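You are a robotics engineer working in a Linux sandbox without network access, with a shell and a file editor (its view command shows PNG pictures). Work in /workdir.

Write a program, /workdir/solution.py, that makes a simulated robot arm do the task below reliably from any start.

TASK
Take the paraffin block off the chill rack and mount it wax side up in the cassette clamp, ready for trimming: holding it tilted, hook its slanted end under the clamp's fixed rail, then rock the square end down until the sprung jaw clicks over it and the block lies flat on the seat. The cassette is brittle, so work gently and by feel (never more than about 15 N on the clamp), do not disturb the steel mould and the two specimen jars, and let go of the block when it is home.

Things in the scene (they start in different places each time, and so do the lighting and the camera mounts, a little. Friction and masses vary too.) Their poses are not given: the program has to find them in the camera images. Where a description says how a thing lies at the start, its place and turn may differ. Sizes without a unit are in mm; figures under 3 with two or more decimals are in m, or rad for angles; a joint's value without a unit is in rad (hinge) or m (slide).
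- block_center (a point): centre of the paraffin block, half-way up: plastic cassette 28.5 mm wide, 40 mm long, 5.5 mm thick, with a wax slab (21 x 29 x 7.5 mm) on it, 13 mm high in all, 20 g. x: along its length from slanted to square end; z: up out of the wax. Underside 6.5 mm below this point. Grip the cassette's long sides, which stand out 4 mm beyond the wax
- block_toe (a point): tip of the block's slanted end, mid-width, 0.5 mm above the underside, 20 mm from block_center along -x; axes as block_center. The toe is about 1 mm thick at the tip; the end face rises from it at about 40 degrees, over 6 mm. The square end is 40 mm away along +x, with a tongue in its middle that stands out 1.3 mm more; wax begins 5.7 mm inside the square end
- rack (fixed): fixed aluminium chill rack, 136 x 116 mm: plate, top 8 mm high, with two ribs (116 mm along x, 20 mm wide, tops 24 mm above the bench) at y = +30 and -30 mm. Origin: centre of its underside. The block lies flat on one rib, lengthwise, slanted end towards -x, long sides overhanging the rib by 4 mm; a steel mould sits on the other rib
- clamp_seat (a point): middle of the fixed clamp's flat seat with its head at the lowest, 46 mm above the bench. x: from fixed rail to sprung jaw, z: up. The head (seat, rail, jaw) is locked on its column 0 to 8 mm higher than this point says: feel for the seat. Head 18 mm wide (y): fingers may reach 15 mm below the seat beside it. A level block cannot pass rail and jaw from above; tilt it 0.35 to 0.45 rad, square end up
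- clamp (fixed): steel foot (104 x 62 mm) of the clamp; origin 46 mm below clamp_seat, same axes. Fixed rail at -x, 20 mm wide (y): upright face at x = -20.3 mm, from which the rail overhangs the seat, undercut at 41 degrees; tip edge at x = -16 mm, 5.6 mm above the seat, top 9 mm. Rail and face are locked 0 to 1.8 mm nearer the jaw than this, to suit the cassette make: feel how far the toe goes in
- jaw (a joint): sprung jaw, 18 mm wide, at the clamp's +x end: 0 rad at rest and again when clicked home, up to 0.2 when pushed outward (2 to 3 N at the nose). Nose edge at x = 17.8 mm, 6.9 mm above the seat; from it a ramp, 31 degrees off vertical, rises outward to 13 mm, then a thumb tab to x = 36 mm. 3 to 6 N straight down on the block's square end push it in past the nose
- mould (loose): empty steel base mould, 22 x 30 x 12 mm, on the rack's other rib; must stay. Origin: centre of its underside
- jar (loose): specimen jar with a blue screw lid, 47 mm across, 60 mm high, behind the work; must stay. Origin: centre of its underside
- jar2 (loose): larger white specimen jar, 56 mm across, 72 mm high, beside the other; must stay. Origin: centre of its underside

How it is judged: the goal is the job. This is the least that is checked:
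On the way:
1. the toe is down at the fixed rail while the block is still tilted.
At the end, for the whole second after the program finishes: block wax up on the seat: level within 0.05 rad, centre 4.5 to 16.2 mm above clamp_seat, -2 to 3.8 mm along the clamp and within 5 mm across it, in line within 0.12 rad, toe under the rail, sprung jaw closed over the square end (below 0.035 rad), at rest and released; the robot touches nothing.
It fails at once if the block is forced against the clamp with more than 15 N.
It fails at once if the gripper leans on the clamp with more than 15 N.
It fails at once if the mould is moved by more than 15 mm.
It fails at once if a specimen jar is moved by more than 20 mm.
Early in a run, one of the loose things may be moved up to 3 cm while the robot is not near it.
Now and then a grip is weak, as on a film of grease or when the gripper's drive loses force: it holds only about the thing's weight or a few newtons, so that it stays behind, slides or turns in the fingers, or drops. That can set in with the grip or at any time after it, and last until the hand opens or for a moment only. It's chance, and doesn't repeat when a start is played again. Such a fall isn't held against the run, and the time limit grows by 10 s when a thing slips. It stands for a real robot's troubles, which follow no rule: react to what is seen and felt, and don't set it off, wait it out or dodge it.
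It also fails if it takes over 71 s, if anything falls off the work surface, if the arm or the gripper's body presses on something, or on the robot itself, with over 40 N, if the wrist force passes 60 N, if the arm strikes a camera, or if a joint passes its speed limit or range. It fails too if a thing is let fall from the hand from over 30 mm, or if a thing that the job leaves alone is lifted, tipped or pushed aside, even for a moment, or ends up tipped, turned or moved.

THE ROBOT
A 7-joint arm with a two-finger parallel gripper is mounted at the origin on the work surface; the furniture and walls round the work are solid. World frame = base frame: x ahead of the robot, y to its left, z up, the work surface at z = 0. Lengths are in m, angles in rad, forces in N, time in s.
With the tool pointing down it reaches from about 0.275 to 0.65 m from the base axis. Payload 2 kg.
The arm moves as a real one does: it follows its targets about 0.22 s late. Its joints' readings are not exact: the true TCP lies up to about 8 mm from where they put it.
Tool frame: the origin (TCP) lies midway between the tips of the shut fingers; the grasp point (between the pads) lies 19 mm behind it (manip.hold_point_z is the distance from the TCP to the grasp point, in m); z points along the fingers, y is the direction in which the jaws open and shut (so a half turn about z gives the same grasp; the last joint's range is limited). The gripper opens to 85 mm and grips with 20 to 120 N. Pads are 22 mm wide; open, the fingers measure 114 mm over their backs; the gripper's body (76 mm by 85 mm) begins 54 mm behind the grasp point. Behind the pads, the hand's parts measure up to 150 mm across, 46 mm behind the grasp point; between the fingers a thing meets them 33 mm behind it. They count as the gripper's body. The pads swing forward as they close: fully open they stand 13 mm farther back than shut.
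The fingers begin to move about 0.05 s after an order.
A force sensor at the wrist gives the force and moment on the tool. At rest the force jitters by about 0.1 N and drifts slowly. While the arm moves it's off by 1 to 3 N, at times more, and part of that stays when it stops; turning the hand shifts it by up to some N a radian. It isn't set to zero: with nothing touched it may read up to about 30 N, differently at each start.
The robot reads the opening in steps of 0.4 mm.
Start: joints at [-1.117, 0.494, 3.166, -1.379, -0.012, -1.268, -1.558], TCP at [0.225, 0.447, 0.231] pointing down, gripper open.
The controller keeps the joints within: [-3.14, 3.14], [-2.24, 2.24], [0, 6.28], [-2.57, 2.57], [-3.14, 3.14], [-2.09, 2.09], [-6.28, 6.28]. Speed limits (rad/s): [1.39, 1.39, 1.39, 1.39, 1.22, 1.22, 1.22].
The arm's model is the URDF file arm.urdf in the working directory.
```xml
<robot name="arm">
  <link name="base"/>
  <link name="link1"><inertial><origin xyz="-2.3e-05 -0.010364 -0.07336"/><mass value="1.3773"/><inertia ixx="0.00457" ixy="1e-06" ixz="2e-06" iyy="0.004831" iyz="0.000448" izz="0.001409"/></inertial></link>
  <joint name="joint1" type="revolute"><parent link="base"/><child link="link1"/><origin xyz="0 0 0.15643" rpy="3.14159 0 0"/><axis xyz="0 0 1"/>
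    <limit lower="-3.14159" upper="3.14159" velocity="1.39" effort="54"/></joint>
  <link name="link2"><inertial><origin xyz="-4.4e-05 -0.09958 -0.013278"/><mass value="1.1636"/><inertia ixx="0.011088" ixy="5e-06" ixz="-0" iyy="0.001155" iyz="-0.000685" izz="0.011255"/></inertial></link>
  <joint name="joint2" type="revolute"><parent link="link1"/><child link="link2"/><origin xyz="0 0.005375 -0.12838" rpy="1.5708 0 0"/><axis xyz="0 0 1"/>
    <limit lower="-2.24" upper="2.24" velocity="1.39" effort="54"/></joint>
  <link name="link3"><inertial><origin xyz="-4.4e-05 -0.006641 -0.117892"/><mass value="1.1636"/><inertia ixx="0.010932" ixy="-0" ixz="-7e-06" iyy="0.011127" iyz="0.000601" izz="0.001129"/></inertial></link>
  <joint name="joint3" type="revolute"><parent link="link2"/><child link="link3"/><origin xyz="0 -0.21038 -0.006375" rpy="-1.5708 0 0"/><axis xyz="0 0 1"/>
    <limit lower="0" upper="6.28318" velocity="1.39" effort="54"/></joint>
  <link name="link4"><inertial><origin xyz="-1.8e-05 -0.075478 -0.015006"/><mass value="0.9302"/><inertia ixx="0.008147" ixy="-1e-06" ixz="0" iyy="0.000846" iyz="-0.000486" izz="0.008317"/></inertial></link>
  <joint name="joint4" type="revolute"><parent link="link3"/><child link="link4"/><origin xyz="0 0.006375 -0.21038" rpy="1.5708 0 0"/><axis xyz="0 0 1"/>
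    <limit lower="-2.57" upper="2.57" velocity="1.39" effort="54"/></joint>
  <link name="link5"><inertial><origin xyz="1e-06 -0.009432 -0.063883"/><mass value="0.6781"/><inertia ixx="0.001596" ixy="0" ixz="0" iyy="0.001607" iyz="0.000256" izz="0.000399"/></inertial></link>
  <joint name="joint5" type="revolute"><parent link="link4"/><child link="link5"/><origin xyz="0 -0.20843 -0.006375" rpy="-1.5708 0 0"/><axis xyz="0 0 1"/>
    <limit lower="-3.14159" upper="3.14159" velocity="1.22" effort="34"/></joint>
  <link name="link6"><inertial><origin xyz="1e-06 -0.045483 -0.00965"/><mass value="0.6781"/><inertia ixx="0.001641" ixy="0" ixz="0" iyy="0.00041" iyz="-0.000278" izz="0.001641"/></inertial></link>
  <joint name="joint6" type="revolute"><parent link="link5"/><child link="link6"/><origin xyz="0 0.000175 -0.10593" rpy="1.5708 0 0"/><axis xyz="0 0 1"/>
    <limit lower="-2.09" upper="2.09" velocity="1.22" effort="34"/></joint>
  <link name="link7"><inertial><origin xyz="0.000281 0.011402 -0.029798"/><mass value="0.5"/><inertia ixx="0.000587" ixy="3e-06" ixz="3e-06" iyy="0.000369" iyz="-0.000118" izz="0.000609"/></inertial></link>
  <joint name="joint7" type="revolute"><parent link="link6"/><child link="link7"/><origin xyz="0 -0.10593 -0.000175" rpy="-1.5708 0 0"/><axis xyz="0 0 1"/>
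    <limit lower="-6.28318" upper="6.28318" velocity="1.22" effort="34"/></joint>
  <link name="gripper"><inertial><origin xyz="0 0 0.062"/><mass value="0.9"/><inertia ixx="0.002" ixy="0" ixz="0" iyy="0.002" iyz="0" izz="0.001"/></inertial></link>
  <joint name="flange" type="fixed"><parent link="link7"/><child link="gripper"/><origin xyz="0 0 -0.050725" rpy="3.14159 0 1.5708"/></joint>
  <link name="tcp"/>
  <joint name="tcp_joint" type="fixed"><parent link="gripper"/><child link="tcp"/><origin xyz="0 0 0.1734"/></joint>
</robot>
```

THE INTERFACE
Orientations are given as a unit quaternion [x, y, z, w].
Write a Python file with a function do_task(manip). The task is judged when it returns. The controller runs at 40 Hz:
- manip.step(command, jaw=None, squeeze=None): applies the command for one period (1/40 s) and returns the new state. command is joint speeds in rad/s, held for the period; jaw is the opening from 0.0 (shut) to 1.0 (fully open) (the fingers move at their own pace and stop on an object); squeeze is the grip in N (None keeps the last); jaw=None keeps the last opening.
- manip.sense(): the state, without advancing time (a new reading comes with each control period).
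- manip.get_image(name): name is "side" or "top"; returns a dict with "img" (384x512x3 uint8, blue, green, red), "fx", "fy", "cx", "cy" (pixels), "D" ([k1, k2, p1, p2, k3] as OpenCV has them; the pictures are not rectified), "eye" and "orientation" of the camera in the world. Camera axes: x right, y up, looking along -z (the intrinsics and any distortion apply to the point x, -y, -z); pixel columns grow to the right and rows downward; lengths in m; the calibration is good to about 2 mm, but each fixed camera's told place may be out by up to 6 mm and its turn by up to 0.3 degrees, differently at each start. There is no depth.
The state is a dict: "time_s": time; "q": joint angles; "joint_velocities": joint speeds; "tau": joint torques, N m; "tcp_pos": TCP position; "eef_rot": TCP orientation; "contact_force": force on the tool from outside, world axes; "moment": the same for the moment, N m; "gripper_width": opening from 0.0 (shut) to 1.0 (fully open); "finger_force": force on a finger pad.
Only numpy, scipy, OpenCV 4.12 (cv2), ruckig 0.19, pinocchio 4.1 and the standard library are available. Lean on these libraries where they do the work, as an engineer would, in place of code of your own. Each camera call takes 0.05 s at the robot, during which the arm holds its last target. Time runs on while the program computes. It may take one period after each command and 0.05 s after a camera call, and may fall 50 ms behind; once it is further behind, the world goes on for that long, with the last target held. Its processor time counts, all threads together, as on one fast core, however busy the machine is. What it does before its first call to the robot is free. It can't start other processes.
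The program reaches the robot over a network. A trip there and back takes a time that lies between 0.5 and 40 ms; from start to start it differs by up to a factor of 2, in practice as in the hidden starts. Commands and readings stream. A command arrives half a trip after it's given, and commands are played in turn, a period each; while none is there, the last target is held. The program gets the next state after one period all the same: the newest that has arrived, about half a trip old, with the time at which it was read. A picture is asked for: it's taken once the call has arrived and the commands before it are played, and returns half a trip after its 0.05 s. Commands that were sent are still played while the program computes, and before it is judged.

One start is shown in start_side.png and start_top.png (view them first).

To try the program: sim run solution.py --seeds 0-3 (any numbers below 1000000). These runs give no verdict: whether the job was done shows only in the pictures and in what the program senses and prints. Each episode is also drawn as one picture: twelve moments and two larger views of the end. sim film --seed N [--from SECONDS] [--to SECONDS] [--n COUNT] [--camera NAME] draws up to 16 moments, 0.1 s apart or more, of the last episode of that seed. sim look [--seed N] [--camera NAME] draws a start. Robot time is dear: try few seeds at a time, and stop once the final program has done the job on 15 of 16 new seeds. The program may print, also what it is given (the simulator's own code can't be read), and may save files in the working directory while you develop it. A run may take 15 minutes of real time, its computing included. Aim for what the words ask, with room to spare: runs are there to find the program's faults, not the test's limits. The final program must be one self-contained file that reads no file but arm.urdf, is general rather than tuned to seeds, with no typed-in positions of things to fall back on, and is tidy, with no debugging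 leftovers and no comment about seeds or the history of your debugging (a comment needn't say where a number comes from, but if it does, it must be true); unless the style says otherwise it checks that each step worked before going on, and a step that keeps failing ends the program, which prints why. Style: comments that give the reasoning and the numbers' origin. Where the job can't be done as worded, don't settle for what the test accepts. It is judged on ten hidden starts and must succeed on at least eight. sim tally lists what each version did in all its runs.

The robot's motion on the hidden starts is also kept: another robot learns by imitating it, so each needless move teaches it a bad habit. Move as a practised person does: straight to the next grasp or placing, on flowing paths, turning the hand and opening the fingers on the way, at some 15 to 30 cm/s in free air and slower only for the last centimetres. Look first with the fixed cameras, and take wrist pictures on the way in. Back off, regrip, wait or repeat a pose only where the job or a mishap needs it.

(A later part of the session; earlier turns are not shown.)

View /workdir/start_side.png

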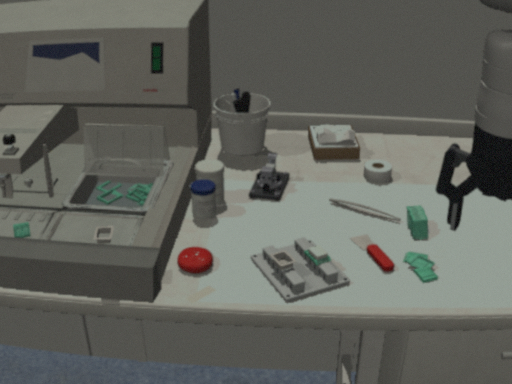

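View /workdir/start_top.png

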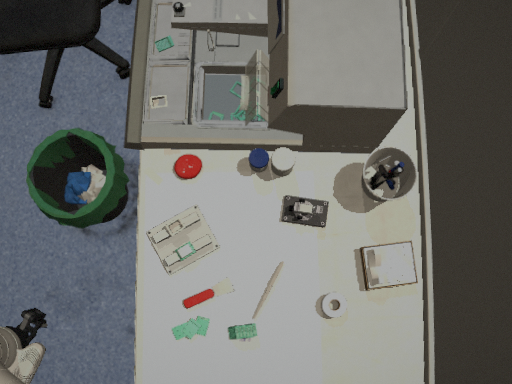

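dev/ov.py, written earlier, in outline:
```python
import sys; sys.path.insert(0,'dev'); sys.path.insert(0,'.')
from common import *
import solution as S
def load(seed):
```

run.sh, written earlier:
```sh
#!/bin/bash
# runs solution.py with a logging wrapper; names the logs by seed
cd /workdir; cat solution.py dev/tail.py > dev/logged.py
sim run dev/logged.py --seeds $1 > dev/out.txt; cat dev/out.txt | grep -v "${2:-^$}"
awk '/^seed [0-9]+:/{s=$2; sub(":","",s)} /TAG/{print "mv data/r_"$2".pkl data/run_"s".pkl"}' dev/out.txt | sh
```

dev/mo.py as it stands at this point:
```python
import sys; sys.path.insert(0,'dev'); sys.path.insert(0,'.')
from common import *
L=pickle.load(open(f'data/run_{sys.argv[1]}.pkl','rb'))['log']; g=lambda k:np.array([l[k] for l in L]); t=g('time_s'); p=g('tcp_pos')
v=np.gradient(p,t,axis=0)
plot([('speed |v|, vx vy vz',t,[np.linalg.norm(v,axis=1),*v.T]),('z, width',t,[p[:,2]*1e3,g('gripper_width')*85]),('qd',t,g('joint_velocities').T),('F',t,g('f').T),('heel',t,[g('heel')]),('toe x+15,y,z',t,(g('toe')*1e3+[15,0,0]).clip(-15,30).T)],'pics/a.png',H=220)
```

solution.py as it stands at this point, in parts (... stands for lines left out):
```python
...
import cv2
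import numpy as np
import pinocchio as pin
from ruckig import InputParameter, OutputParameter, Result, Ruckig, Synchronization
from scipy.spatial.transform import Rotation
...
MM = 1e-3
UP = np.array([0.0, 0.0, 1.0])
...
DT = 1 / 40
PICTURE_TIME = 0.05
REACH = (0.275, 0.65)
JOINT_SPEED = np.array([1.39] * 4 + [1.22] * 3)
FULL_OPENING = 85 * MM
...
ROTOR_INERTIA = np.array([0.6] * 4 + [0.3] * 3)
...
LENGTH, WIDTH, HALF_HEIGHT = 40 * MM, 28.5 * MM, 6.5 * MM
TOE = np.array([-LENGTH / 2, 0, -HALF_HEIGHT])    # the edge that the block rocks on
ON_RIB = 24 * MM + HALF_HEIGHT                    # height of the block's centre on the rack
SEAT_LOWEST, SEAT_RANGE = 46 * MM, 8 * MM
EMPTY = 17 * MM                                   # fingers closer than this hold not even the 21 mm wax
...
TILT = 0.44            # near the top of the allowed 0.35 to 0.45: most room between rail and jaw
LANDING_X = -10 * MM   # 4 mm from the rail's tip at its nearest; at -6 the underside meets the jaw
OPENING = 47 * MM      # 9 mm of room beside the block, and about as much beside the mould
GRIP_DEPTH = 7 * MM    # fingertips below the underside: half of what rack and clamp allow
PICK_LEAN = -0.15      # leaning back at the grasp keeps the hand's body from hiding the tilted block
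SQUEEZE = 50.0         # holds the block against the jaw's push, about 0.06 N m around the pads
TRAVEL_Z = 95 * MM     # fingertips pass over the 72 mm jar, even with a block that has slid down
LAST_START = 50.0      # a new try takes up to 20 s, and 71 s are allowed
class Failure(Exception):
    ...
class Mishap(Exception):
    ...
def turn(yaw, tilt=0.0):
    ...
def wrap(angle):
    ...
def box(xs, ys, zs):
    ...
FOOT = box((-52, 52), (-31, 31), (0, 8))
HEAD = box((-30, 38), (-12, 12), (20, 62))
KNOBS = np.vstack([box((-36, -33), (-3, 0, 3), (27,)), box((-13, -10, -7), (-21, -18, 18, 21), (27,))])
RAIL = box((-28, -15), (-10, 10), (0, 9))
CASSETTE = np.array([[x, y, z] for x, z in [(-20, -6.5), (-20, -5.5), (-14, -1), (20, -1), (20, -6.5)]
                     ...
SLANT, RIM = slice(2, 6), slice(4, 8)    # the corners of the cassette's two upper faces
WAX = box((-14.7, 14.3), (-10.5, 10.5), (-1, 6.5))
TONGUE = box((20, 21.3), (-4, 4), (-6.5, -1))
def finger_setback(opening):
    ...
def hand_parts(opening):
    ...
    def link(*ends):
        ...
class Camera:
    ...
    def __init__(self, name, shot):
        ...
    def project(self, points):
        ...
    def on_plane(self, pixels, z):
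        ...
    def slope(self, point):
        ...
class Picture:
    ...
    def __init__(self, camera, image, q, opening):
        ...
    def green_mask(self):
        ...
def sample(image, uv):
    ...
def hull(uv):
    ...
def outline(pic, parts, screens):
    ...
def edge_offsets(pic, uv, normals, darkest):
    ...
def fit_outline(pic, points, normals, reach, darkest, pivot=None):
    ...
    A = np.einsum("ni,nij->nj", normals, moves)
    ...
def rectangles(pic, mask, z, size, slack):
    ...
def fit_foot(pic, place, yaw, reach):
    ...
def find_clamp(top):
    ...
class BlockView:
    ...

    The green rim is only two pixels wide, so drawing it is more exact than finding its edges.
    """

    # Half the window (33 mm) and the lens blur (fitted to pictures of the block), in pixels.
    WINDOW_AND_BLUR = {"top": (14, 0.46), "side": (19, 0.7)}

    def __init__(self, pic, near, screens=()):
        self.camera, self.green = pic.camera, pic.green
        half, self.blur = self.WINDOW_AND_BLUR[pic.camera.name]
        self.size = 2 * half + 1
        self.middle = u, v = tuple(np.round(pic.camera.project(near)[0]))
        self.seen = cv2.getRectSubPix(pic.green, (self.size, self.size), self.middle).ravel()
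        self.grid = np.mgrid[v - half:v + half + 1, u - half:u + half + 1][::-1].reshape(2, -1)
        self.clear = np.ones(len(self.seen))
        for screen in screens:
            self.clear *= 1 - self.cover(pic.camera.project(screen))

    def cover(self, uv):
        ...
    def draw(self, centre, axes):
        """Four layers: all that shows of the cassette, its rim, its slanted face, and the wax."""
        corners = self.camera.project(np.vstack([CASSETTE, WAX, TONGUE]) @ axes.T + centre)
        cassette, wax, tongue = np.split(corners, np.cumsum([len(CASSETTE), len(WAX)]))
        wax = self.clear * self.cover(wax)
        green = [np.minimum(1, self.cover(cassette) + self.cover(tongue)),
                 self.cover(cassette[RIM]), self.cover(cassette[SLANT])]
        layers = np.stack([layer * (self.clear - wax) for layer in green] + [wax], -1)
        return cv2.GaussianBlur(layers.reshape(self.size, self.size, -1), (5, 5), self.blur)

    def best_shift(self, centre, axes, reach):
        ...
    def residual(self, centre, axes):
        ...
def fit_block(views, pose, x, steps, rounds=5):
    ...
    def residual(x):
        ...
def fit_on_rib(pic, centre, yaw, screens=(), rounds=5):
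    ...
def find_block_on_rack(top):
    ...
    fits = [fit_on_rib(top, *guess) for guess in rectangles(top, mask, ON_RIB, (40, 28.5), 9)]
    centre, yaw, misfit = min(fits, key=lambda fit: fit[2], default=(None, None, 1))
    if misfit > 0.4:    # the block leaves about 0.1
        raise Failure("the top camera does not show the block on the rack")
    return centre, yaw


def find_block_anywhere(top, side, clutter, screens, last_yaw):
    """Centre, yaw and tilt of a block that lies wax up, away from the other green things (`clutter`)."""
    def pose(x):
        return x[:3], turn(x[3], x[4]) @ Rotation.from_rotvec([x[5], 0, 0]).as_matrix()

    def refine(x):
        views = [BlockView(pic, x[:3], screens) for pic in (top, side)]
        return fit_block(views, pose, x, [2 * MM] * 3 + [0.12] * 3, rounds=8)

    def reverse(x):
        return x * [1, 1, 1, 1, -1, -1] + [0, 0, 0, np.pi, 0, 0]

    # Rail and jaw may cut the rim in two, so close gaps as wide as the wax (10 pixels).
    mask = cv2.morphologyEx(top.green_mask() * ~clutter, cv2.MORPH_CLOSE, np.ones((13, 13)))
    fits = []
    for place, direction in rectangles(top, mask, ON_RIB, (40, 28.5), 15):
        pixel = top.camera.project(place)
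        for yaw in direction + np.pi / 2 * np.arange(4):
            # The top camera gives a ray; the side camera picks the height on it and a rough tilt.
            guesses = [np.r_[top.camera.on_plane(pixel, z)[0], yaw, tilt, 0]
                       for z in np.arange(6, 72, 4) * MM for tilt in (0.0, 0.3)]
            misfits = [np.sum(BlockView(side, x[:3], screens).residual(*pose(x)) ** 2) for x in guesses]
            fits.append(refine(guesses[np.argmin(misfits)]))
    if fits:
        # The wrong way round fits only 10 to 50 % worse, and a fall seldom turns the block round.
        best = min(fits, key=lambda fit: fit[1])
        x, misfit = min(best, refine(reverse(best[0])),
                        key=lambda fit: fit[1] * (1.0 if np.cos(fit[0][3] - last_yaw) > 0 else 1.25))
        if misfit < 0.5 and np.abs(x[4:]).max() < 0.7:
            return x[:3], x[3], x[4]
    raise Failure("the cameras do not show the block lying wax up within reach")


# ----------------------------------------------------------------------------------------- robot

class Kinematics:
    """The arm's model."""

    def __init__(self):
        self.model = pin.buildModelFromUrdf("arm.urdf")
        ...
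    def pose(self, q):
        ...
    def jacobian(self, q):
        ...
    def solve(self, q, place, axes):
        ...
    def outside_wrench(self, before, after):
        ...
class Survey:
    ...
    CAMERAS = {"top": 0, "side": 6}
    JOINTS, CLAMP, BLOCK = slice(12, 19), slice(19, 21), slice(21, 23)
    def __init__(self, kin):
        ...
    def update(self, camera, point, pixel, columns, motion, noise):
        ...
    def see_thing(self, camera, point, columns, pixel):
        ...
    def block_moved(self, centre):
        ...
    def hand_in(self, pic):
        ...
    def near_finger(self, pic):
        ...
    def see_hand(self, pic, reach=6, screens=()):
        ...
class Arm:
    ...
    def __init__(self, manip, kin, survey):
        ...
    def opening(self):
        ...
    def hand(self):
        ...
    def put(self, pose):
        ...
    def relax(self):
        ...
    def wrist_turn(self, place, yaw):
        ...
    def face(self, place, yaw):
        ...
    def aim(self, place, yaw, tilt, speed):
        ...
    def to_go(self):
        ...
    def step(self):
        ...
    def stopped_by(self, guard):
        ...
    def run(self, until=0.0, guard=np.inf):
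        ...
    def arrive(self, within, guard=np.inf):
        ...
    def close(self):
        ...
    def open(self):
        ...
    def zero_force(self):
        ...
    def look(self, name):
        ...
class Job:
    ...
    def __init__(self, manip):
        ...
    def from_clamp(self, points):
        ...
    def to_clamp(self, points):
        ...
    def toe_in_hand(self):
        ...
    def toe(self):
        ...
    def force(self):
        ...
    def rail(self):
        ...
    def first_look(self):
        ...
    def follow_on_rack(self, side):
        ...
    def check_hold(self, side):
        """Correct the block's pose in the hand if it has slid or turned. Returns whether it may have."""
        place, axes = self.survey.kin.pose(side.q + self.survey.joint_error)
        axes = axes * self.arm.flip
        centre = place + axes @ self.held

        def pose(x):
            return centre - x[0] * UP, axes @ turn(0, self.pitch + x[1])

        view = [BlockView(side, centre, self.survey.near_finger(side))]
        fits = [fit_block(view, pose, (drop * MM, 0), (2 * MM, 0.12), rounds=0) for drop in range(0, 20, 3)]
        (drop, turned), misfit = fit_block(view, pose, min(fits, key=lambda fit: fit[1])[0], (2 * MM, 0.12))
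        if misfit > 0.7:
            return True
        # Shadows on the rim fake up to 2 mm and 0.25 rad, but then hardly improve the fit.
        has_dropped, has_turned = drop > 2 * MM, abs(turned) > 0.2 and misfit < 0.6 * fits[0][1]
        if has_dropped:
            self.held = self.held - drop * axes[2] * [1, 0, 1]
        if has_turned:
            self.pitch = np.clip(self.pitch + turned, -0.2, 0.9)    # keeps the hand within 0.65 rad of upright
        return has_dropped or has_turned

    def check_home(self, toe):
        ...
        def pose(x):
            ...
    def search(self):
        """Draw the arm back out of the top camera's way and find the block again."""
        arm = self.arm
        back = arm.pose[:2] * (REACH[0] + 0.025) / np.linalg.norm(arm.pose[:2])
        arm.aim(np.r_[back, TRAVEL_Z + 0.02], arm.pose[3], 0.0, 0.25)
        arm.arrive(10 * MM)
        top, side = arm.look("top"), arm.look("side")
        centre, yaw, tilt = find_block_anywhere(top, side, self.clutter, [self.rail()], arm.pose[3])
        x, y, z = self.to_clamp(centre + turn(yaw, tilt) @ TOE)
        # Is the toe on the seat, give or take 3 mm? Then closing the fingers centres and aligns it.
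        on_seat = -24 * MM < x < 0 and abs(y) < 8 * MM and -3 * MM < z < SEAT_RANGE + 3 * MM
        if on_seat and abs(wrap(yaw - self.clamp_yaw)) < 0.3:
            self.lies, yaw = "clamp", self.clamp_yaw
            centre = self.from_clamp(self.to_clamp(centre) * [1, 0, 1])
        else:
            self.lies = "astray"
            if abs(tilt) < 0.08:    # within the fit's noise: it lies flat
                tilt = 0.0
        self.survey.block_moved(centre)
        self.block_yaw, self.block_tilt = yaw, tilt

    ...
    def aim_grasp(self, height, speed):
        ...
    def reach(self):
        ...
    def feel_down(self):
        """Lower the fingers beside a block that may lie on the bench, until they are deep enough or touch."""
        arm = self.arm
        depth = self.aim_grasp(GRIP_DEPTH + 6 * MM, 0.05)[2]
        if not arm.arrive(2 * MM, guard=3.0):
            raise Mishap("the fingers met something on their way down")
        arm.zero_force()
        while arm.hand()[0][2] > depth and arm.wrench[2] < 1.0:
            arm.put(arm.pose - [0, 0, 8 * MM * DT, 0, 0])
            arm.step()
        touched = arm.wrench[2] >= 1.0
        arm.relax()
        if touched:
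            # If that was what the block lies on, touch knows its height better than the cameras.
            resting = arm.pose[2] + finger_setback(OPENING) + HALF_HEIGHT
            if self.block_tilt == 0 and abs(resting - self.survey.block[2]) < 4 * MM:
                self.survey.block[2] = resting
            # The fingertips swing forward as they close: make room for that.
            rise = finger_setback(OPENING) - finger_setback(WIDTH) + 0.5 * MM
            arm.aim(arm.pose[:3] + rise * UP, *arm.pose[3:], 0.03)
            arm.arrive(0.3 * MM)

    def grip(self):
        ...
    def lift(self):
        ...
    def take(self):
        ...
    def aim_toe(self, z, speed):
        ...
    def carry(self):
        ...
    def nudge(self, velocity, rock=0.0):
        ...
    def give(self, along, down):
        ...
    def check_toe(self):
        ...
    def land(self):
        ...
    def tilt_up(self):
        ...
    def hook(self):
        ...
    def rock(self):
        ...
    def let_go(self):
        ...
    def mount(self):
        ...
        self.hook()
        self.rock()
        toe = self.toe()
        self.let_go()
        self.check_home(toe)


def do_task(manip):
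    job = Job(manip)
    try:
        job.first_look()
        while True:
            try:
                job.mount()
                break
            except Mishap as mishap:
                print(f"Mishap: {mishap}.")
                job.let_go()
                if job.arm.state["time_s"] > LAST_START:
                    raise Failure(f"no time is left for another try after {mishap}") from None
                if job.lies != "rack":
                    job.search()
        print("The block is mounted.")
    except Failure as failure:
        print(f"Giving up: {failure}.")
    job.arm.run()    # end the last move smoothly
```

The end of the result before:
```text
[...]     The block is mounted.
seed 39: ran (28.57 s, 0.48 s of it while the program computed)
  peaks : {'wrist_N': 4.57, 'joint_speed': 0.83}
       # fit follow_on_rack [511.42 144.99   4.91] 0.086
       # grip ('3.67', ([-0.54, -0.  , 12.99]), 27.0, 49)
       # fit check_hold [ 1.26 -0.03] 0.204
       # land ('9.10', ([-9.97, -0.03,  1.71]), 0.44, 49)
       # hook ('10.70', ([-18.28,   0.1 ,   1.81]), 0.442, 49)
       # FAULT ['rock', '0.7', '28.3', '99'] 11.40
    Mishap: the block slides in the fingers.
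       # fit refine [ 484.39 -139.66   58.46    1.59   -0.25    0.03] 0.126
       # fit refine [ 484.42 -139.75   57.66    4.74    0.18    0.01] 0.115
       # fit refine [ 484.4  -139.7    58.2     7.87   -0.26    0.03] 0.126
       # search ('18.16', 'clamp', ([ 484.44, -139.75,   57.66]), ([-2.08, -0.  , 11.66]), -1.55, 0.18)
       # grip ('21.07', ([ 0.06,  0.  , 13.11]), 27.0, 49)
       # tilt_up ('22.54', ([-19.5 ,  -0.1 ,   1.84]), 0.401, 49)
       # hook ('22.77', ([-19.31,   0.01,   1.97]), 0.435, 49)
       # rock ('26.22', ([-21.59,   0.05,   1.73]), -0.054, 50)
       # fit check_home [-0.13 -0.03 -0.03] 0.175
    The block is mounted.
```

```bash
cd /workdir; python3 - <<'E'
import sys; sys.path.insert(0,'dev'); sys.path.insert(0,'.')
from ov import *
d,sv,P=load(36); P=[p for p in P if p.raw['where']=='search'][:4]
cv2.imwrite('pics/b.png',np.hstack([crop(p,np.array([.478,.2,.02]),38,5,0)[0] for p in P]))
E
```

View /workdir/pics/b.png

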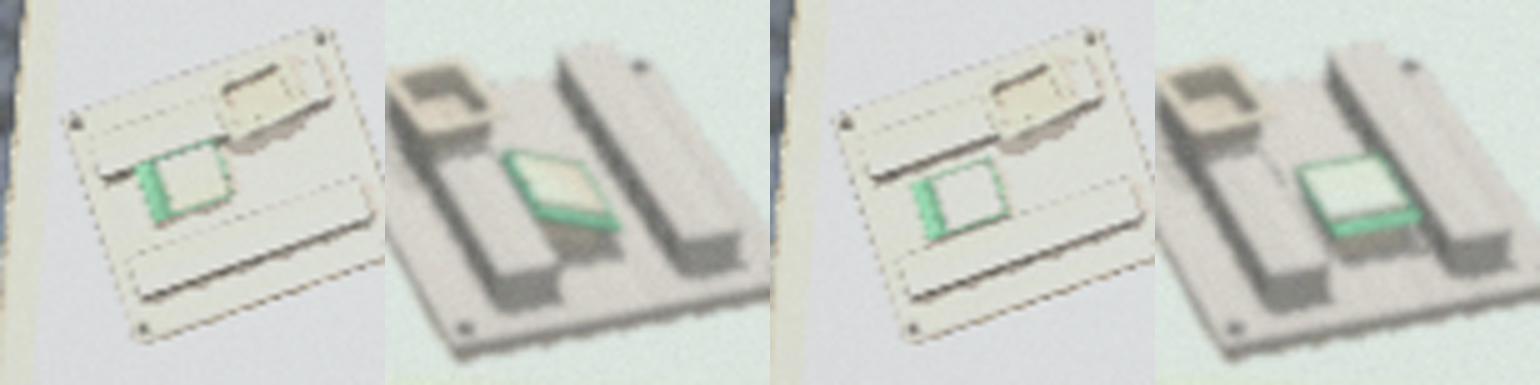

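```bash
cd /workdir; python3 - <<'E'
s=open('solution.py').read()
def rep(a,b):
    global s
    assert s.count(a)==1,(s.count(a),a); s=s.replace(a,b)
def block(a,b,new):
    global s
    i=s.index(a); j=s.index(b,i) if b else len(s); s=s[:i]+new+s[j:]
rep('''def find_block_anywhere(top, side, clutter, screens, last_yaw):
    """Centre, yaw and tilt of a block that lies wax up, away from the other green things (`clutter`)."""''',
'''def find_block_anywhere(top, side, clutter, rail, last_yaw):
    """Centre, yaw and tilt of a block that lies wax up, away from the other green things (`clutter`)."""''')
rep("views = [BlockView(pic, x[:3], screens) for pic in (top, side)]","views = [BlockView(pic, x[:3], [rail]) for pic in (top, side)]")
rep("BlockView(side, x[:3], screens).residual","BlockView(side, x[:3], [rail]).residual")
rep("self.clutter, [self.rail()], arm.pose[3])","self.clutter, self.rail(), arm.pose[3])")
rep("""        # The wrong way round fits only 10 to 50 % worse, and a fall seldom turns the block round.""",
"""        # The wrong way round may fit nearly as well, but a fall seldom turns the block round.""")
rep("""        if misfit < 0.5 and np.abs(x[4:]).max() < 0.7:
""","""        # Wax up leaves about 0.1 and wax down over 0.2; on the clamp, parts of the rim are hidden.
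        on_clamp = np.linalg.norm(x[:3] - rail.mean(axis=0)) < LENGTH
        if misfit < (0.5 if on_clamp else 0.2) and np.abs(x[4:]).max() < 0.7:
""")
rep("depth = self.aim_grasp(GRIP_DEPTH + 6 * MM, 0.05)[2]","depth = self.aim_grasp(GRIP_DEPTH + 6 * MM, 0.02)[2]    # slowly: a rib may be in the way")
block("def do_task",None,'''def mount_with_retries(job):
    mishaps = []
    while True:
        try:
            return job.mount()
        except Mishap as mishap:
            mishaps.append(str(mishap))
        print(f"Mishap: {mishaps[-1]}.")
        job.let_go()
        if mishaps[-3:] == mishaps[-1:] * 3:
            raise Failure(f"three times in a row {mishaps[-1]}")
        if job.arm.state["time_s"] > LAST_START:
            raise Failure("there is no time for another try")
        if job.lies != "rack":
            job.search()


def do_task(manip):
    job = Job(manip)
    try:
        job.first_look()
        mount_with_retries(job)
        print("The block is mounted.")
    except Failure as failure:
        print(f"Giving up: {failure}.")
    job.arm.run()    # end the last move smoothly
''')
open('solution.py','w').write(s)
E
awk 'length>118{print FILENAME": "FNR}' solution.py; wc -l solution.py; sed -n '1,125p' solution.py; grep -n "DBG\|seed\|global" solution.py
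```

```bash
cd /workdir; t(){ echo "$1" > dev/fault.txt; dev/run.sh $2 "# see\|drawn\|^. run\|first_look\|\[0. 0.\]"; rm dev/fault.txt; }; t "carry 0.7 29.5 0.25" 40; dev/run.sh 41-44 "# see\|drawn\|first_look\|\[0. 0.\]\|follow_on"
```

```text
1092 solution.py
"""Take the paraffin block off the chill rack and mount it in the cassette clamp.

Cameras and joint readings are each out by up to a centimetre, and the fingers have only 5 mm
beside the clamp's head. So shape models of clamp foot, block and hand are fitted to the pictures,
and one Kalman filter (Survey) estimates the errors of both cameras and of the joints from them.
That brings the toe to within about 2 mm; seat, rail and jaw are then found by feel.

Poses: a thing's axes are turn(yaw, tilt). The hand's axes are taken like the block's (x along the
block, y across the jaws, z up towards the wrist), with their origin at the TCP. "Clamp axes" have
their origin at the middle of the lowest seat. Units are m, rad, N and s; shapes are listed in mm.
"""
import cv2
import numpy as np
import pinocchio as pin
from ruckig import InputParameter, OutputParameter, Result, Ruckig, Synchronization
from scipy.spatial.transform import Rotation

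cv2.setNumThreads(1)    # the pictures are small, and every thread's time is counted

MM = 1e-3
UP = np.array([0.0, 0.0, 1.0])

# The robot, from its description.
DT = 1 / 40
PICTURE_TIME = 0.05
REACH = (0.275, 0.65)
JOINT_SPEED = np.array([1.39] * 4 + [1.22] * 3)
FULL_OPENING = 85 * MM
# Not in the URDF: fitted to the joint torques of moves in free air, kg m^2.
ROTOR_INERTIA = np.array([0.6] * 4 + [0.3] * 3)

# The things, from the task's description.
LENGTH, WIDTH, HALF_HEIGHT = 40 * MM, 28.5 * MM, 6.5 * MM
TOE = np.array([-LENGTH / 2, 0, -HALF_HEIGHT])    # the edge that the block rocks on
ON_RIB = 24 * MM + HALF_HEIGHT                    # height of the block's centre on the rack
SEAT_LOWEST, SEAT_RANGE = 46 * MM, 8 * MM
EMPTY = 17 * MM                                   # fingers closer than this hold not even the 21 mm wax

# Choices.
TILT = 0.44            # near the top of the allowed 0.35 to 0.45: most room between rail and jaw
LANDING_X = -10 * MM   # 4 mm from the rail's tip at its nearest; at -6 the underside meets the jaw
OPENING = 47 * MM      # 9 mm of room beside the block, and about as much beside the mould
GRIP_DEPTH = 7 * MM    # fingertips below the underside: half of what rack and clamp allow
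PICK_LEAN = -0.15      # leaning back at the grasp keeps the hand's body from hiding the tilted block
SQUEEZE = 50.0         # holds the block against the jaw's push, about 0.06 N m around the pads
TRAVEL_Z = 95 * MM     # fingertips pass over the 72 mm jar, even with a block that has slid down
LAST_START = 50.0      # a new try takes up to 20 s, and 71 s are allowed


class Failure(Exception):
    """The job cannot be finished."""


class Mishap(Exception):
    """A step went wrong, with the block resting on something: let go, look and try again."""


# ---------------------------------------------------------------------------------------- shapes

def turn(yaw, tilt=0.0):
    """Axes turned by yaw about the vertical, then tilted so that their +x rises."""
    c, s, ct, st = np.cos(yaw), np.sin(yaw), np.cos(tilt), np.sin(tilt)
    return np.array([[c * ct, -s, -c * st], [s * ct, c, -s * st], [st, 0.0, ct]])


def wrap(angle):
    return (angle + np.pi) % (2 * np.pi) - np.pi


def box(xs, ys, zs):
    return np.array([[x, y, z] for x in xs for y in ys for z in zs]) * MM


# Convex parts as corner points (KNOBS: points on three black knobs). The foot's thickness, the knobs,
# the outer sizes of head and rail and the tongue's width are estimated from camera pictures; the
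# rest is from the task's description.
FOOT = box((-52, 52), (-31, 31), (0, 8))
HEAD = box((-30, 38), (-12, 12), (20, 62))
KNOBS = np.vstack([box((-36, -33), (-3, 0, 3), (27,)), box((-13, -10, -7), (-21, -18, 18, 21), (27,))])
RAIL = box((-28, -15), (-10, 10), (0, 9))
CASSETTE = np.array([[x, y, z] for x, z in [(-20, -6.5), (-20, -5.5), (-14, -1), (20, -1), (20, -6.5)]
                     for y in (-14.25, 14.25)]) * MM
SLANT, RIM = slice(2, 6), slice(4, 8)    # the corners of the cassette's two upper faces
WAX = box((-14.7, 14.3), (-10.5, 10.5), (-1, 6.5))
TONGUE = box((20, 21.3), (-4, 4), (-6.5, -1))


def finger_setback(opening):
    """How far the fingertips stand behind the TCP: they swing on a 57.5 mm link, 13 mm in all."""
    return 57.2 * MM - np.sqrt((57.5 * MM) ** 2 - (opening / 2 - 5.7 * MM) ** 2)


def hand_parts(opening):
    """Convex parts of the fingers, and rough ones of the body that hides some of them.

    Each finger is a four-bar linkage laid out as on a Robotiq 2F-85, with the links' sizes fitted
    to the hand's outline in camera pictures. Points in the linkage's plane are written y + z j.
    """
    def link(*ends):
        ring = np.exp(1j * np.pi / 4 * np.arange(8))
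        return np.array([[x, p.real, p.imag] for pivot, radius, half_depth in ends
                         for p in pivot + radius * ring for x in (-half_depth, half_depth)]) * MM

    face, tip = opening / 2 / MM, finger_setback(opening) / MM
    inner_root, outer_root, crank, rod = 13.2 + 101.7j, 30.6 + 107.7j, 31.8, 47.0
    joint = face + 7.5 + (tip + 44) * 1j
    elbow = joint + 18.5 + 6.5j
    span = elbow - outer_root
    bend = np.arccos((crank ** 2 + abs(span) ** 2 - rod ** 2) / (2 * crank * abs(span)))
    knuckle = outer_root + crank * np.exp(1j * (np.angle(span) + bend))
    finger = [box((-10, 10), (face, face + 6.5), (tip, tip + 37.5)),
              box((-7, 7), (face + 6, face + 13), (tip + 7, tip + 42)),
              link((joint, 2, 13), (elbow, 6, 8.5)),
              link((inner_root, 5.5, 18.5), (joint, 5.5, 10.5)),
              link((elbow, 5.5, 12), (knuckle, 6, 12))]
    body = [box((-38, 38), (0, 40), (130, 175)), box((-30, 30), (0, 36), (82, 130)),
            link((outer_root, 9, 8), (knuckle - 6, 12, 8))]
    return [[part * [1, side, 1] for part in parts for side in (1, -1)] for parts in (finger, body)]


# ---------------------------------------------------------------------------------------- vision

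class Camera:
    """A fixed camera. Survey corrects its place (eye) and turn (axes, as OpenCV has them)."""
```

```text
seed 40: ran (26.59 s, 0.28 s of it while the program computed)
  peaks : {'wrist_N': 5.61, 'joint_speed': 0.58}
       # fit follow_on_rack [424.54 129.21   5.12] 0.070
       # grip ('4.08', ([-0.64, -0.  , 12.9 ]), 27.0, 49)
       # FAULT ['carry', '0.7', '29.5', '0.25'] 5.33
    Mishap: the block slipped out of the fingers.
       # fit refine [456.13  30.62   7.05   1.4   -0.06   0.05] 0.199
       # fit refine [456.32  30.69   5.75   4.56  -0.05  -0.03] 0.200
       # fit refine [456.33  30.69   5.72   4.56  -0.05  -0.03] 0.200
       # search ('7.42', 'astray', ([456.33,  30.69,   5.72]), ([-146.76,  -94.69,  -40.28]), 4.56, 0.0)
       # grip ('12.66', ([-0.  , -0.  ,  6.06]), 26.3, 49)
       # fit check_hold [ 2.12 -0.04] 0.297
    The block seems to have shifted in the fingers: landing slowly.
       # land ('19.84', ([-9.98, -0.04,  0.55]), 0.44, 49)
       # hook ('21.57', ([-18.91,   0.03,   0.65]), 0.442, 49)
       # rock ('24.29', ([-22.43,   0.35,   1.17]), -0.011, 50)
       # fit check_home [-0.45 -0.35 -0.01] 0.253
    The block is mounted.
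seed 41: ran (16.17 s)
  peaks : {'wrist_N': 3.63, 'joint_speed': 0.45}
       # grip ('3.70', ([-0.69, -0.  , 12.96]), 27.0, 49)
       # fit check_hold [-0.23 -0.03] 0.275
       # land ('9.50', ([-9.98, -0.03, -0.42]), 0.44, 49)
       # hook ('11.15', ([-18.58,   0.08,  -0.3 ]), 0.442, 49)
       # rock ('13.82', ([-21.78,   0.28,   0.03]), -0.008, 50)
       # fit check_home [-0.04  0.08 -0.03] 0.396
    The block is mounted.
seed 42: ran (15.73 s)
  peaks : {'wrist_N': 4.08, 'joint_speed': 0.4}
       # grip ('3.77', ([-0.7 , -0.  , 12.95]), 27.0, 49)
       # fit check_hold [-0.39  0.02] 0.265
       # land ('9.07', ([-9.96, -0.  ,  1.11]), 0.44, 49)
       # hook ('10.65', ([-18.19,   0.13,   1.23]), 0.442, 49)
       # rock ('13.38', ([-20.72,   0.04,   1.53]), -0.01, 50)
       # fit check_home [-0.3  -0.46  0.07] 0.261
    The block is mounted.
seed 43: ran (15.83 s, 0.05 s of it while the program computed)
  peaks : {'wrist_N': 3.44, 'joint_speed': 0.79}
       # grip ('3.62', ([-0.52, -0.  , 13.01]), 27.0, 49)
       # fit check_hold [ 0.44 -0.08] 0.183
       # land ('9.21', ([-9.98, -0.04,  1.17]), 0.44, 49)
       # hook ('10.81', ([-18.09,   0.11,   1.23]), 0.442, 49)
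       # rock ('13.48', ([-21.07,   0.07,   1.05]), -0.008, 50)
       # fit check_home [ 0.13 -0.36  0.04] 0.257
    The block is mounted.
seed 44: ran (15.26 s, 0.05 s of it while the program computed)
  peaks : {'wrist_N': 4.74, 'joint_speed': 0.57}
       # grip ('3.70', ([-0.69,  0.  , 12.91]), 27.0, 49)
       # fit check_hold [-0.59 -0.08] 0.294
       # land ('8.40', ([-9.98, -0.02,  5.33]), 0.44, 49)
       # hook ('10.20', ([-19.52,   0.07,   5.39]), 0.442, 49)
       # rock ('12.93', ([-22.48,   0.43,   6.71]), -0.011, 50)
       # fit check_home [-0.19  0.83 -0.02] 0.219
    The block is mounted.
4 run
```

```bash
cd /workdir; export OMP_NUM_THREADS=1; python3 - <<'E'
s=open('solution.py').read()
def rep(a,b):
    global s
    assert s.count(a)==1,(s.count(a),a); s=s.replace(a,b)
def block(a,b,new):
    global s
    i=s.index(a); j=s.index(b,i) if b else len(s); s=s[:i]+new+s[j:]
rep("TONGUE = box(","UNDERSIDE_WAX = box((-13, 18.5), (-12.5, 12.5), (-6.5,))    # what shows of the wax from below\nTONGUE = box(")
rep("""# the outer sizes of head and rail and the tongue's width are estimated from camera pictures; the
# rest is from the task's description.""","""# the outer sizes of head and rail, the tongue's width and the underside are estimated from camera
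# pictures; the rest is from the task's description.""")
rep("""    def __init__(self, pic, near, screens=()):
        self.camera, self.green = pic.camera, pic.green""","""    def __init__(self, pic, near, screens=(), wax=WAX):
        self.camera, self.green, self.wax = pic.camera, pic.green, wax""")
rep("np.vstack([CASSETTE, WAX, TONGUE]) @ axes.T + centre)","np.vstack([CASSETTE, self.wax, TONGUE]) @ axes.T + centre)")
rep("np.cumsum([len(CASSETTE), len(WAX)])","np.cumsum([len(CASSETTE), len(self.wax)])")
rep("""    def refine(x):
        views = [BlockView(pic, x[:3], [rail]) for pic in (top, side)]""","""    def refine(x, wax=WAX):
        views = [BlockView(pic, x[:3], [rail], wax) for pic in (top, side)]""")
block("    if fits:\n        # The wrong way","# ----------------------------------------------------------------------------------------- robot",'''    best = min(fits, key=lambda fit: fit[1], default=(None, 1))
    if best[1] > 0.5:    # the block leaves 0.1 to 0.3
        raise Failure("the cameras do not show the block within reach")

    # The wrong way round may fit nearly as well, but a fall seldom turns the block round.
    x, misfit = min(best, refine(reverse(best[0])),
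                    key=lambda fit: fit[1] * (1.0 if np.cos(fit[0][3] - last_yaw) > 0 else 1.25))
    # Turned over, the cassette looks much the same, but with a thinner frame. It then lies 7.5 mm
    # above the block's centre's mirror image, which is where the fit starts.
    overturned = min(refine(end + [0, 0, -7.5 * MM, 0, 0, np.pi], UNDERSIDE_WAX)[1] for end in (x, reverse(x)))
    if overturned < 0.8 * misfit or np.abs(x[4:]).max() > 0.7:
        raise Failure("the block has fallen wax down or on its side")
    return x[:3], x[3], x[4]


''')
rep("""    # Turned over, the cassette looks much the same, but with a thinner frame. It then lies 7.5 mm
    # above the block's centre's mirror image, which is where the fit starts.""","""    # Turned over it looks much the same, with a thinner frame. For the cassette to stay where it is
    # seen, the block's centre must then be 7.5 mm lower.""")
rep("        return has_dropped or has_turned","        return has_turned or drop > 4 * MM")
rep("Returns whether it may have.","Returns True if much is amiss.")
open('solution.py','w').write(s)
E
cat > dev/ud.py <<'E'
import sys; sys.path.insert(0,'dev'); sys.path.insert(0,'.')
from ov import *
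fb=S.fit_block; rec=[]
def f(*a,**k): r=fb(*a,**k); rec.append(r[1]); return r
S.fit_block=f
for s in (36,37,38,39,40,11,12,13,14,16,17,9):
    d,sv,P=load(s); P=[p for p in P if p.raw['where']=='search'][:4]
    rail=(S.RAIL+[0,0,.004])@S.turn(d['cy']).T+sv.clamp+[0,0,.046]
    for t,sd in zip(P[::2],P[1::2]):
        rec.clear(); y=d['log'][t.raw['i']-1]['pose'][3]
        try: r=S.find_block_anywhere(t,sd,d['clutter'],rail,y); r=((r[0]*1e3).round(1),round(S.wrap(r[1]-y),2),round(r[2],2))
        except S.Failure as e: r=e
        print(s,'up %.3f down %.3f'%(min(rec[:-2]),min(rec[-2:])),r)
E
python3 dev/ud.py | sed 's/np.float64//g'
```

```text
36 up 0.234 down 0.154 the block has fallen wax down or on its side
36 up 0.219 down 0.205 (array([476.3, 199.5,  17.4]), (0.02), (-0.32))
37 up 0.073 down 0.199 (array([465.6,  29.4,   6.8]), (0.52), (0.01))
38 up 0.063 down 0.161 (array([471.5,  -7.9,   6.1]), (-0.64), (-0.01))
39 up 0.115 down 0.221 (array([ 484.4, -139.9,   57.7]), (0.01), (0.18))
40 up 0.198 down 0.252 (array([457.2,  29.4,   5.8]), (-0.11), (-0.04))
11 up 0.075 down 0.148 (array([508. , -33.9,   5.6]), (0.29), (-0.03))
12 up 0.064 down 0.181 (array([538.5, 191.1,  30.2]), (0.03), (-0.01))
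12 up 0.054 down 0.174 (array([536.3, 187.7,  30.3]), (-0.04), (-0.01))
13 up 0.109 down 0.252 (array([522.2, -81.3,  61.8]), (-0.01), (0.36))
14 up 0.302 down 0.353 (array([ 442.2, -146.1,   58.9]), (0.0), (-0.29))
16 up 0.093 down 0.217 (array([ 559.2, -125.1,   60.4]), (-0.01), (0.25))
17 up 0.178 down 0.258 (array([ 497.2, -145.4,   57.3]), (-0.01), (-0.1))
9 up 0.093 down 0.225 (array([540.4, -83.1,  61.6]), (-0.01), (0.21))
```

```bash
cd /workdir; sed -i 's/if overturned < 0.8 \* misfit or/if overturned < misfit or/' solution.py; ls dev/fault.txt 2>/dev/null; md5sum solution.py; sim run solution.py --seeds 200-207 | sed 's/(forces.*limit)//' | grep -v "printed:" | tee dev/final1.txt
```

```text
57b7d8e8215e725685167d37952cf11b  solution.py
seed 200: ran (15.4 s)
  peaks : {'wrist_N': 3.86, 'joint_speed': 0.8}
    The block is mounted.
seed 201: ran (15.09 s, 0.06 s of it while the program computed)
  peaks : {'wrist_N': 4.66, 'joint_speed': 0.35}
    The block is mounted.
seed 202: ran (14.47 s)
  peaks : {'wrist_N': 3.88, 'joint_speed': 0.87}
    The block is mounted.
seed 203: ran (15.17 s, 0.05 s of it while the program computed)
  peaks : {'wrist_N': 3.37, 'joint_speed': 0.82}
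    The block is mounted.
seed 204: ran (15.07 s)
  peaks : {'wrist_N': 3.53, 'joint_speed': 0.47}
    The block is mounted.
seed 205: ran (14.96 s, 0.05 s of it while the program computed)
  peaks : {'wrist_N': 3.31, 'joint_speed': 0.42}
    The block is mounted.
seed 206: ran (15.92 s, 0.06 s of it while the program computed)
  peaks : {'wrist_N': 4.49, 'joint_speed': 0.77}
    The block is mounted.
seed 207: ran (15.11 s, 0.05 s of it while the program computed)
  peaks : {'wrist_N': 6.46, 'joint_speed': 0.4}
    The block is mounted.
seed 200 drawn, picture: /workdir/pics/film_67_200.png
seed 201 drawn, picture: /workdir/pics/film_67_201.png
seed 202 drawn, picture: /workdir/pics/film_67_202.png
seed 203 drawn, picture: /workdir/pics/film_67_203.png
seed 204 drawn, picture: /workdir/pics/film_67_204.png
seed 205 drawn, picture: /workdir/pics/film_67_205.png
seed 206 drawn, picture: /workdir/pics/film_67_206.png
seed 207 drawn, picture: /workdir/pics/film_67_207.png
8 run
```

```bash
cd /workdir; sim run solution.py --seeds 208-215 | sed 's/(forces.*limit)//' | grep -v "printed:\|drawn" | tee dev/final2.txt; python3 - <<'E'
import cv2,glob,numpy as np
T=[]
for s in range(200,216):
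    im=cv2.imread(glob.glob(f'pics/film_*_{s}.png')[0]); c=cv2.resize(im[675+145:675+375,600+195:600+425],None,fx=2.05,fy=2.05,interpolation=cv2.INTER_CUBIC)
    cv2.putText(c,str(s),(5,22),0,.8,(0,255,255),2); T.append(c)
cv2.imwrite('pics/a.png',np.vstack([np.hstack(T[i*4:i*4+4]) for i in range(4)]))
E
```

View /workdir/pics/a.png

```text
seed 208: ran (16.53 s, 0.05 s of it while the program computed)
  peaks : {'wrist_N': 4.99, 'joint_speed': 0.47}
    The block is mounted.
seed 209: ran (15.73 s)
  peaks : {'wrist_N': 4.9, 'joint_speed': 0.87}
    The grip feels weak: gripping again.
    The grip feels weak: gripping again.
    The block is mounted.
seed 210: ran (14.36 s)
  peaks : {'wrist_N': 4.63, 'joint_speed': 0.46}
    The block is mounted.
seed 211: ran (15.66 s)
  peaks : {'wrist_N': 4.59, 'joint_speed': 0.72}
    The block is mounted.
seed 212: ran (16.08 s, 0.05 s of it while the program computed)
  peaks : {'wrist_N': 4.43, 'joint_speed': 0.4}
    The block is mounted.
seed 213: ran (14.62 s)
  peaks : {'wrist_N': 4.18, 'joint_speed': 0.43}
    The block is mounted.
seed 214: ran (15.51 s, 0.05 s of it while the program computed)
  peaks : {'wrist_N': 3.55, 'joint_speed': 0.44}
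    The block is mounted.
seed 215: ran (16.51 s)
  peaks : {'wrist_N': 4.47, 'joint_speed': 0.57}
    The grip feels weak: gripping again.
    The block is mounted.
8 run
```

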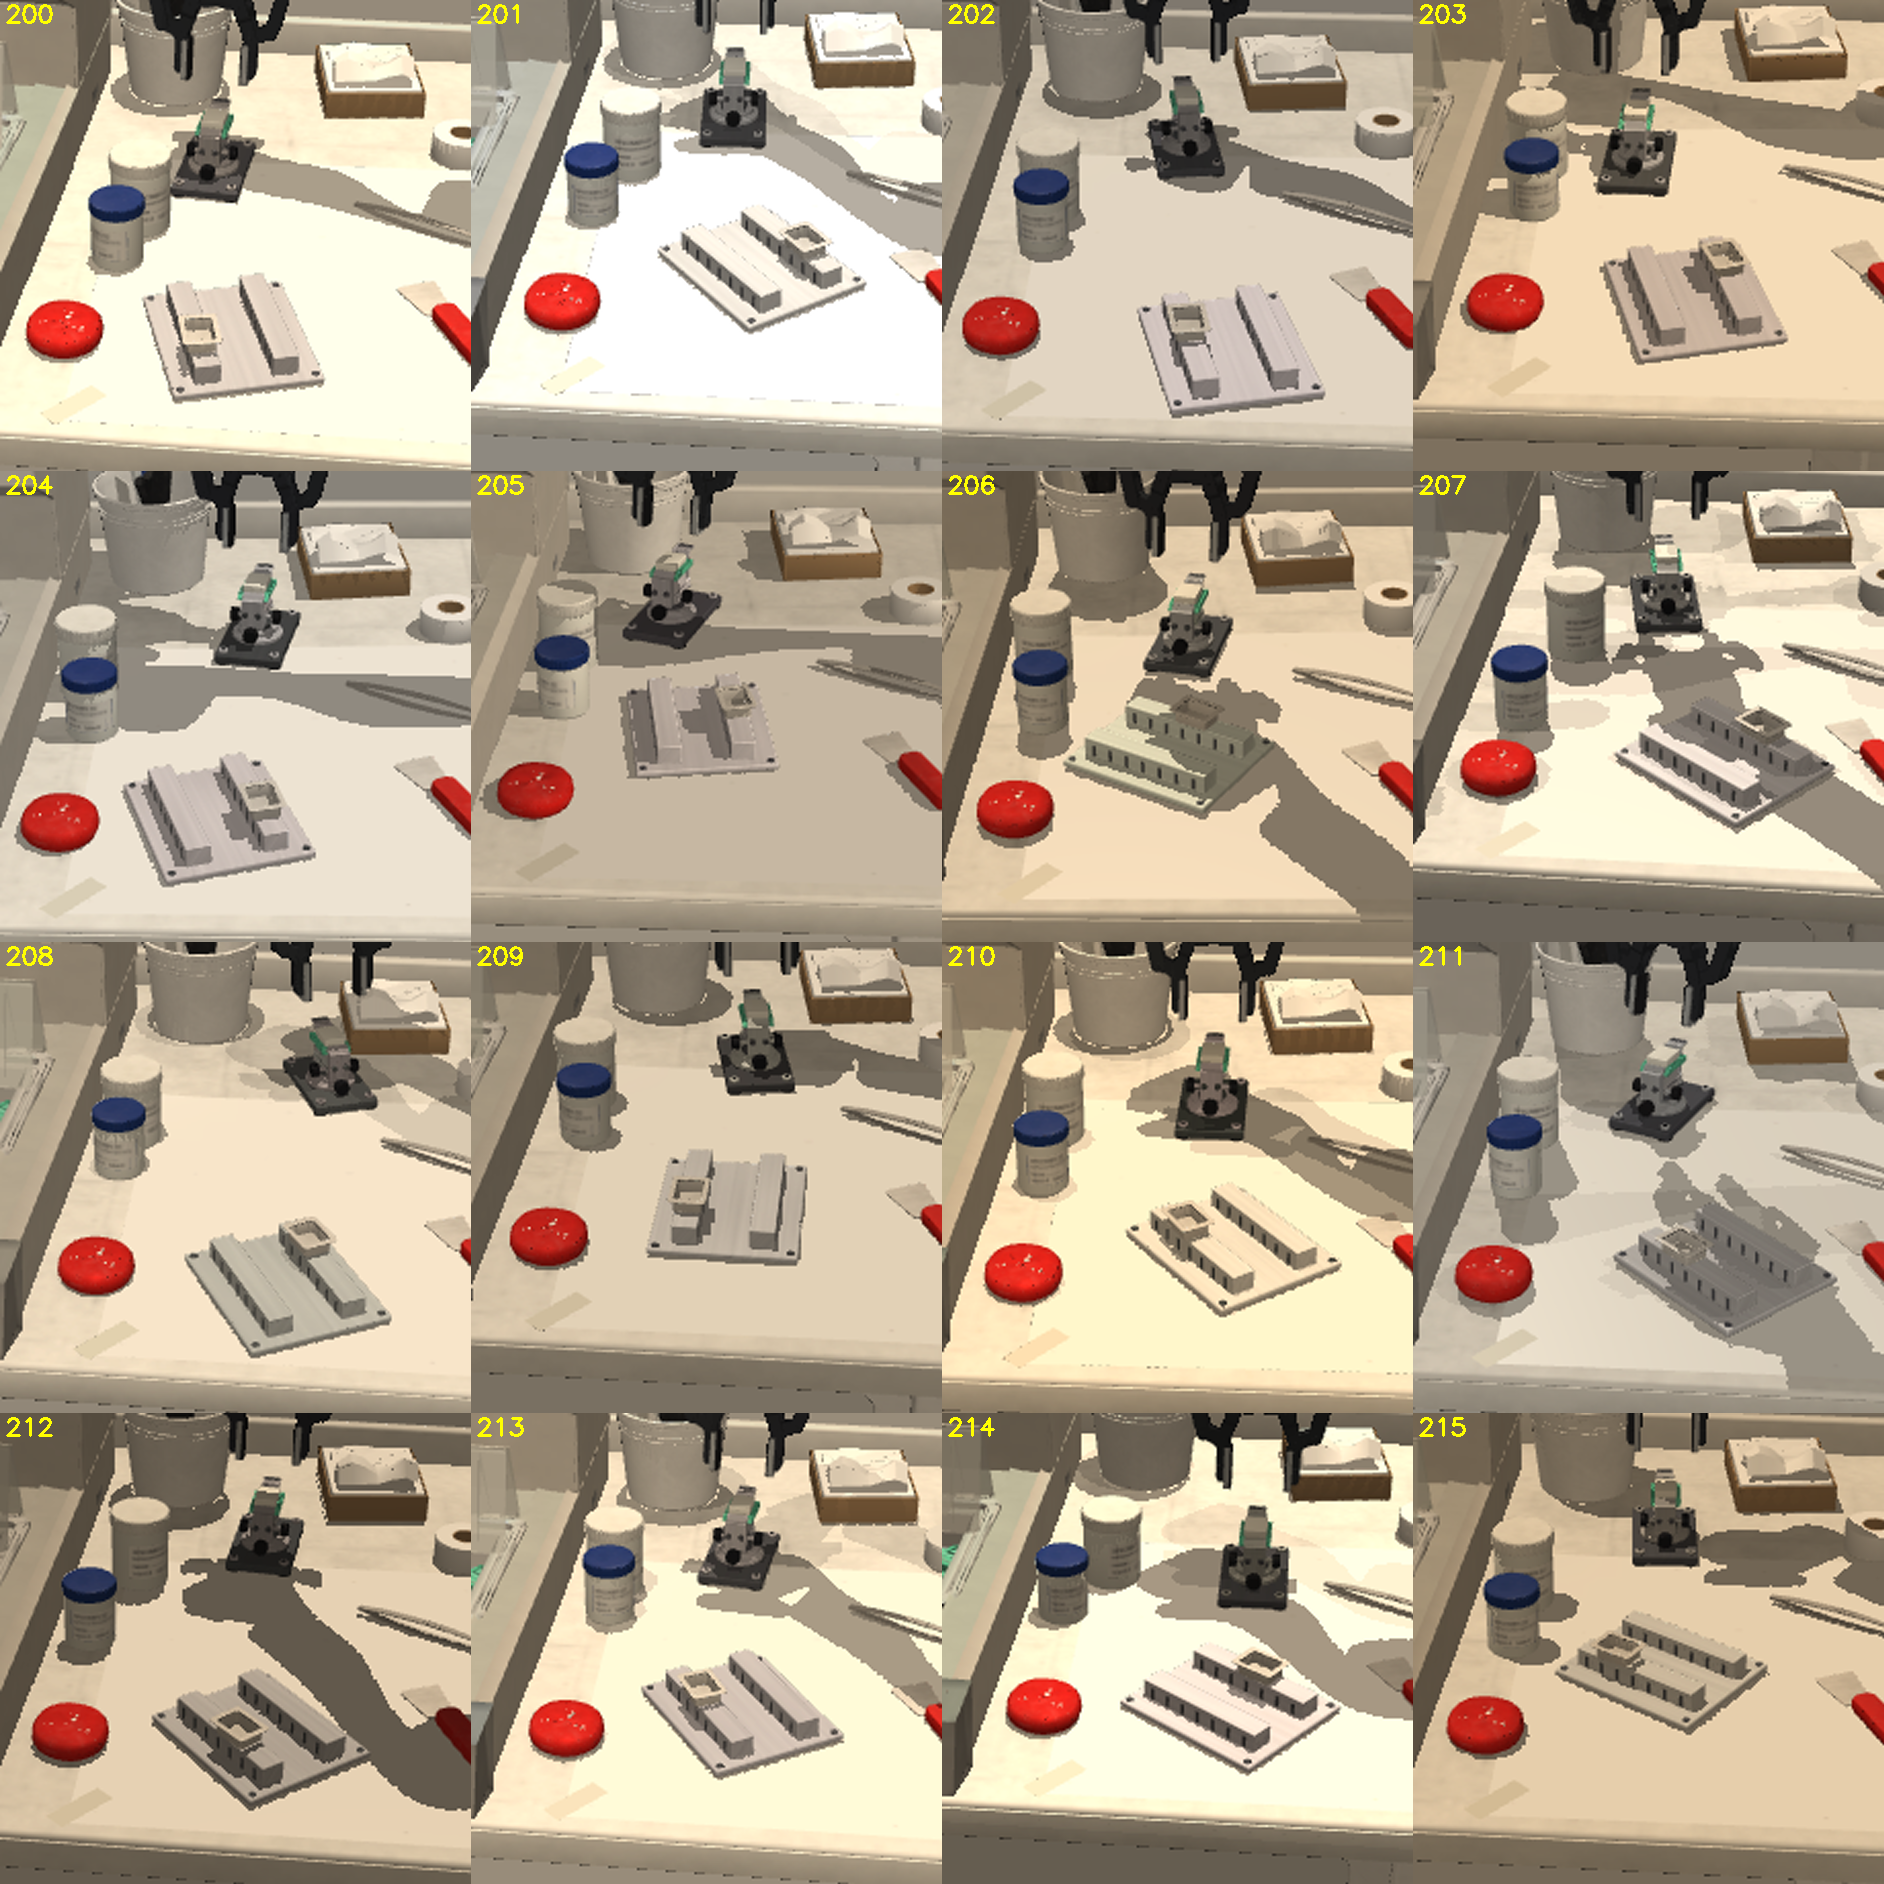

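```bash
cd /workdir && md5sum solution.py && wc -l solution.py && python3 -c "import ast;ast.parse(open('solution.py').read());print('ok')"; grep -n -i -E "seed|debug|fault|imwrite|open\(" solution.py; sim tally | tail -80
```

```text
57b7d8e8215e725685167d37952cf11b  solution.py
1096 solution.py
ok
276:    pixel, yaw, share = max(fits, key=lambda fit: fit[2], default=(None, None, 0))
369:    centre, yaw, misfit = min(fits, key=lambda fit: fit[2], default=(None, None, 1))
398:    best = min(fits, key=lambda fit: fit[1], default=(None, 1))
643:    def open(self):
665:        camera = self.survey.cameras.setdefault(name, Camera(name, shot))
912:            self.arm.open()
1044:            arm.open()
version 1, dev/grab.py: 4 runs, on seeds 0-3; peak wrist force 0 N, highest fall 0 mm, largest shift of a thing to be left alone 0 mm
version 2, dev/exp1.py: 2 runs, on seeds 0-1; peak wrist force 7 N, highest fall 0 mm, largest shift of a thing to be left alone 0 mm
version 3, dev/grab.py: 16 runs, on seeds 4-13,20-25; peak wrist force 0 N, highest fall 0 mm, largest shift of a thing to be left alone 0 mm
version 4, dev/logged.py: 8 runs, on seeds 0-7; peak wrist force 8 N, highest fall 0 mm, largest shift of a thing to be left alone 0 mm
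version 5, dev/logged.py: 3 runs, on seeds 8-10; peak wrist force 5 N, highest fall 0 mm, largest shift of a thing to be left alone 0 mm
version 6, dev/logged.py: 2 runs, on seeds 8-9; peak wrist force 5 N, highest fall 0 mm, largest shift of a thing to be left alone 0 mm
version 7, dev/logged.py: 4 runs, on seeds 11-14; peak wrist force 12 N, highest fall 70 mm, largest shift of a thing to be left alone 0 mm
version 8, dev/logged.py: 5 runs, on seeds 13,15-18; peak wrist force 6 N, highest fall 6 mm, largest shift of a thing to be left alone 0 mm
version 9, dev/logged.py: 6 runs, on seeds 30-35; peak wrist force 7 N, highest fall 0 mm, largest shift of a thing to be left alone 0 mm
version 10, dev/logged.py: 4 runs, on seeds 36-39; peak wrist force 20 N, highest fall 79 mm, largest shift of a thing to be left alone 0 mm
version 11, dev/logged.py: 5 runs, on seeds 40-44; peak wrist force 6 N, highest fall 69 mm, largest shift of a thing to be left alone 0 mm
version 12, solution.py as it stands: 16 runs, on seeds 200-215; peak wrist force 6 N, highest fall 0 mm, largest shift of a thing to be left alone 0 mm
```

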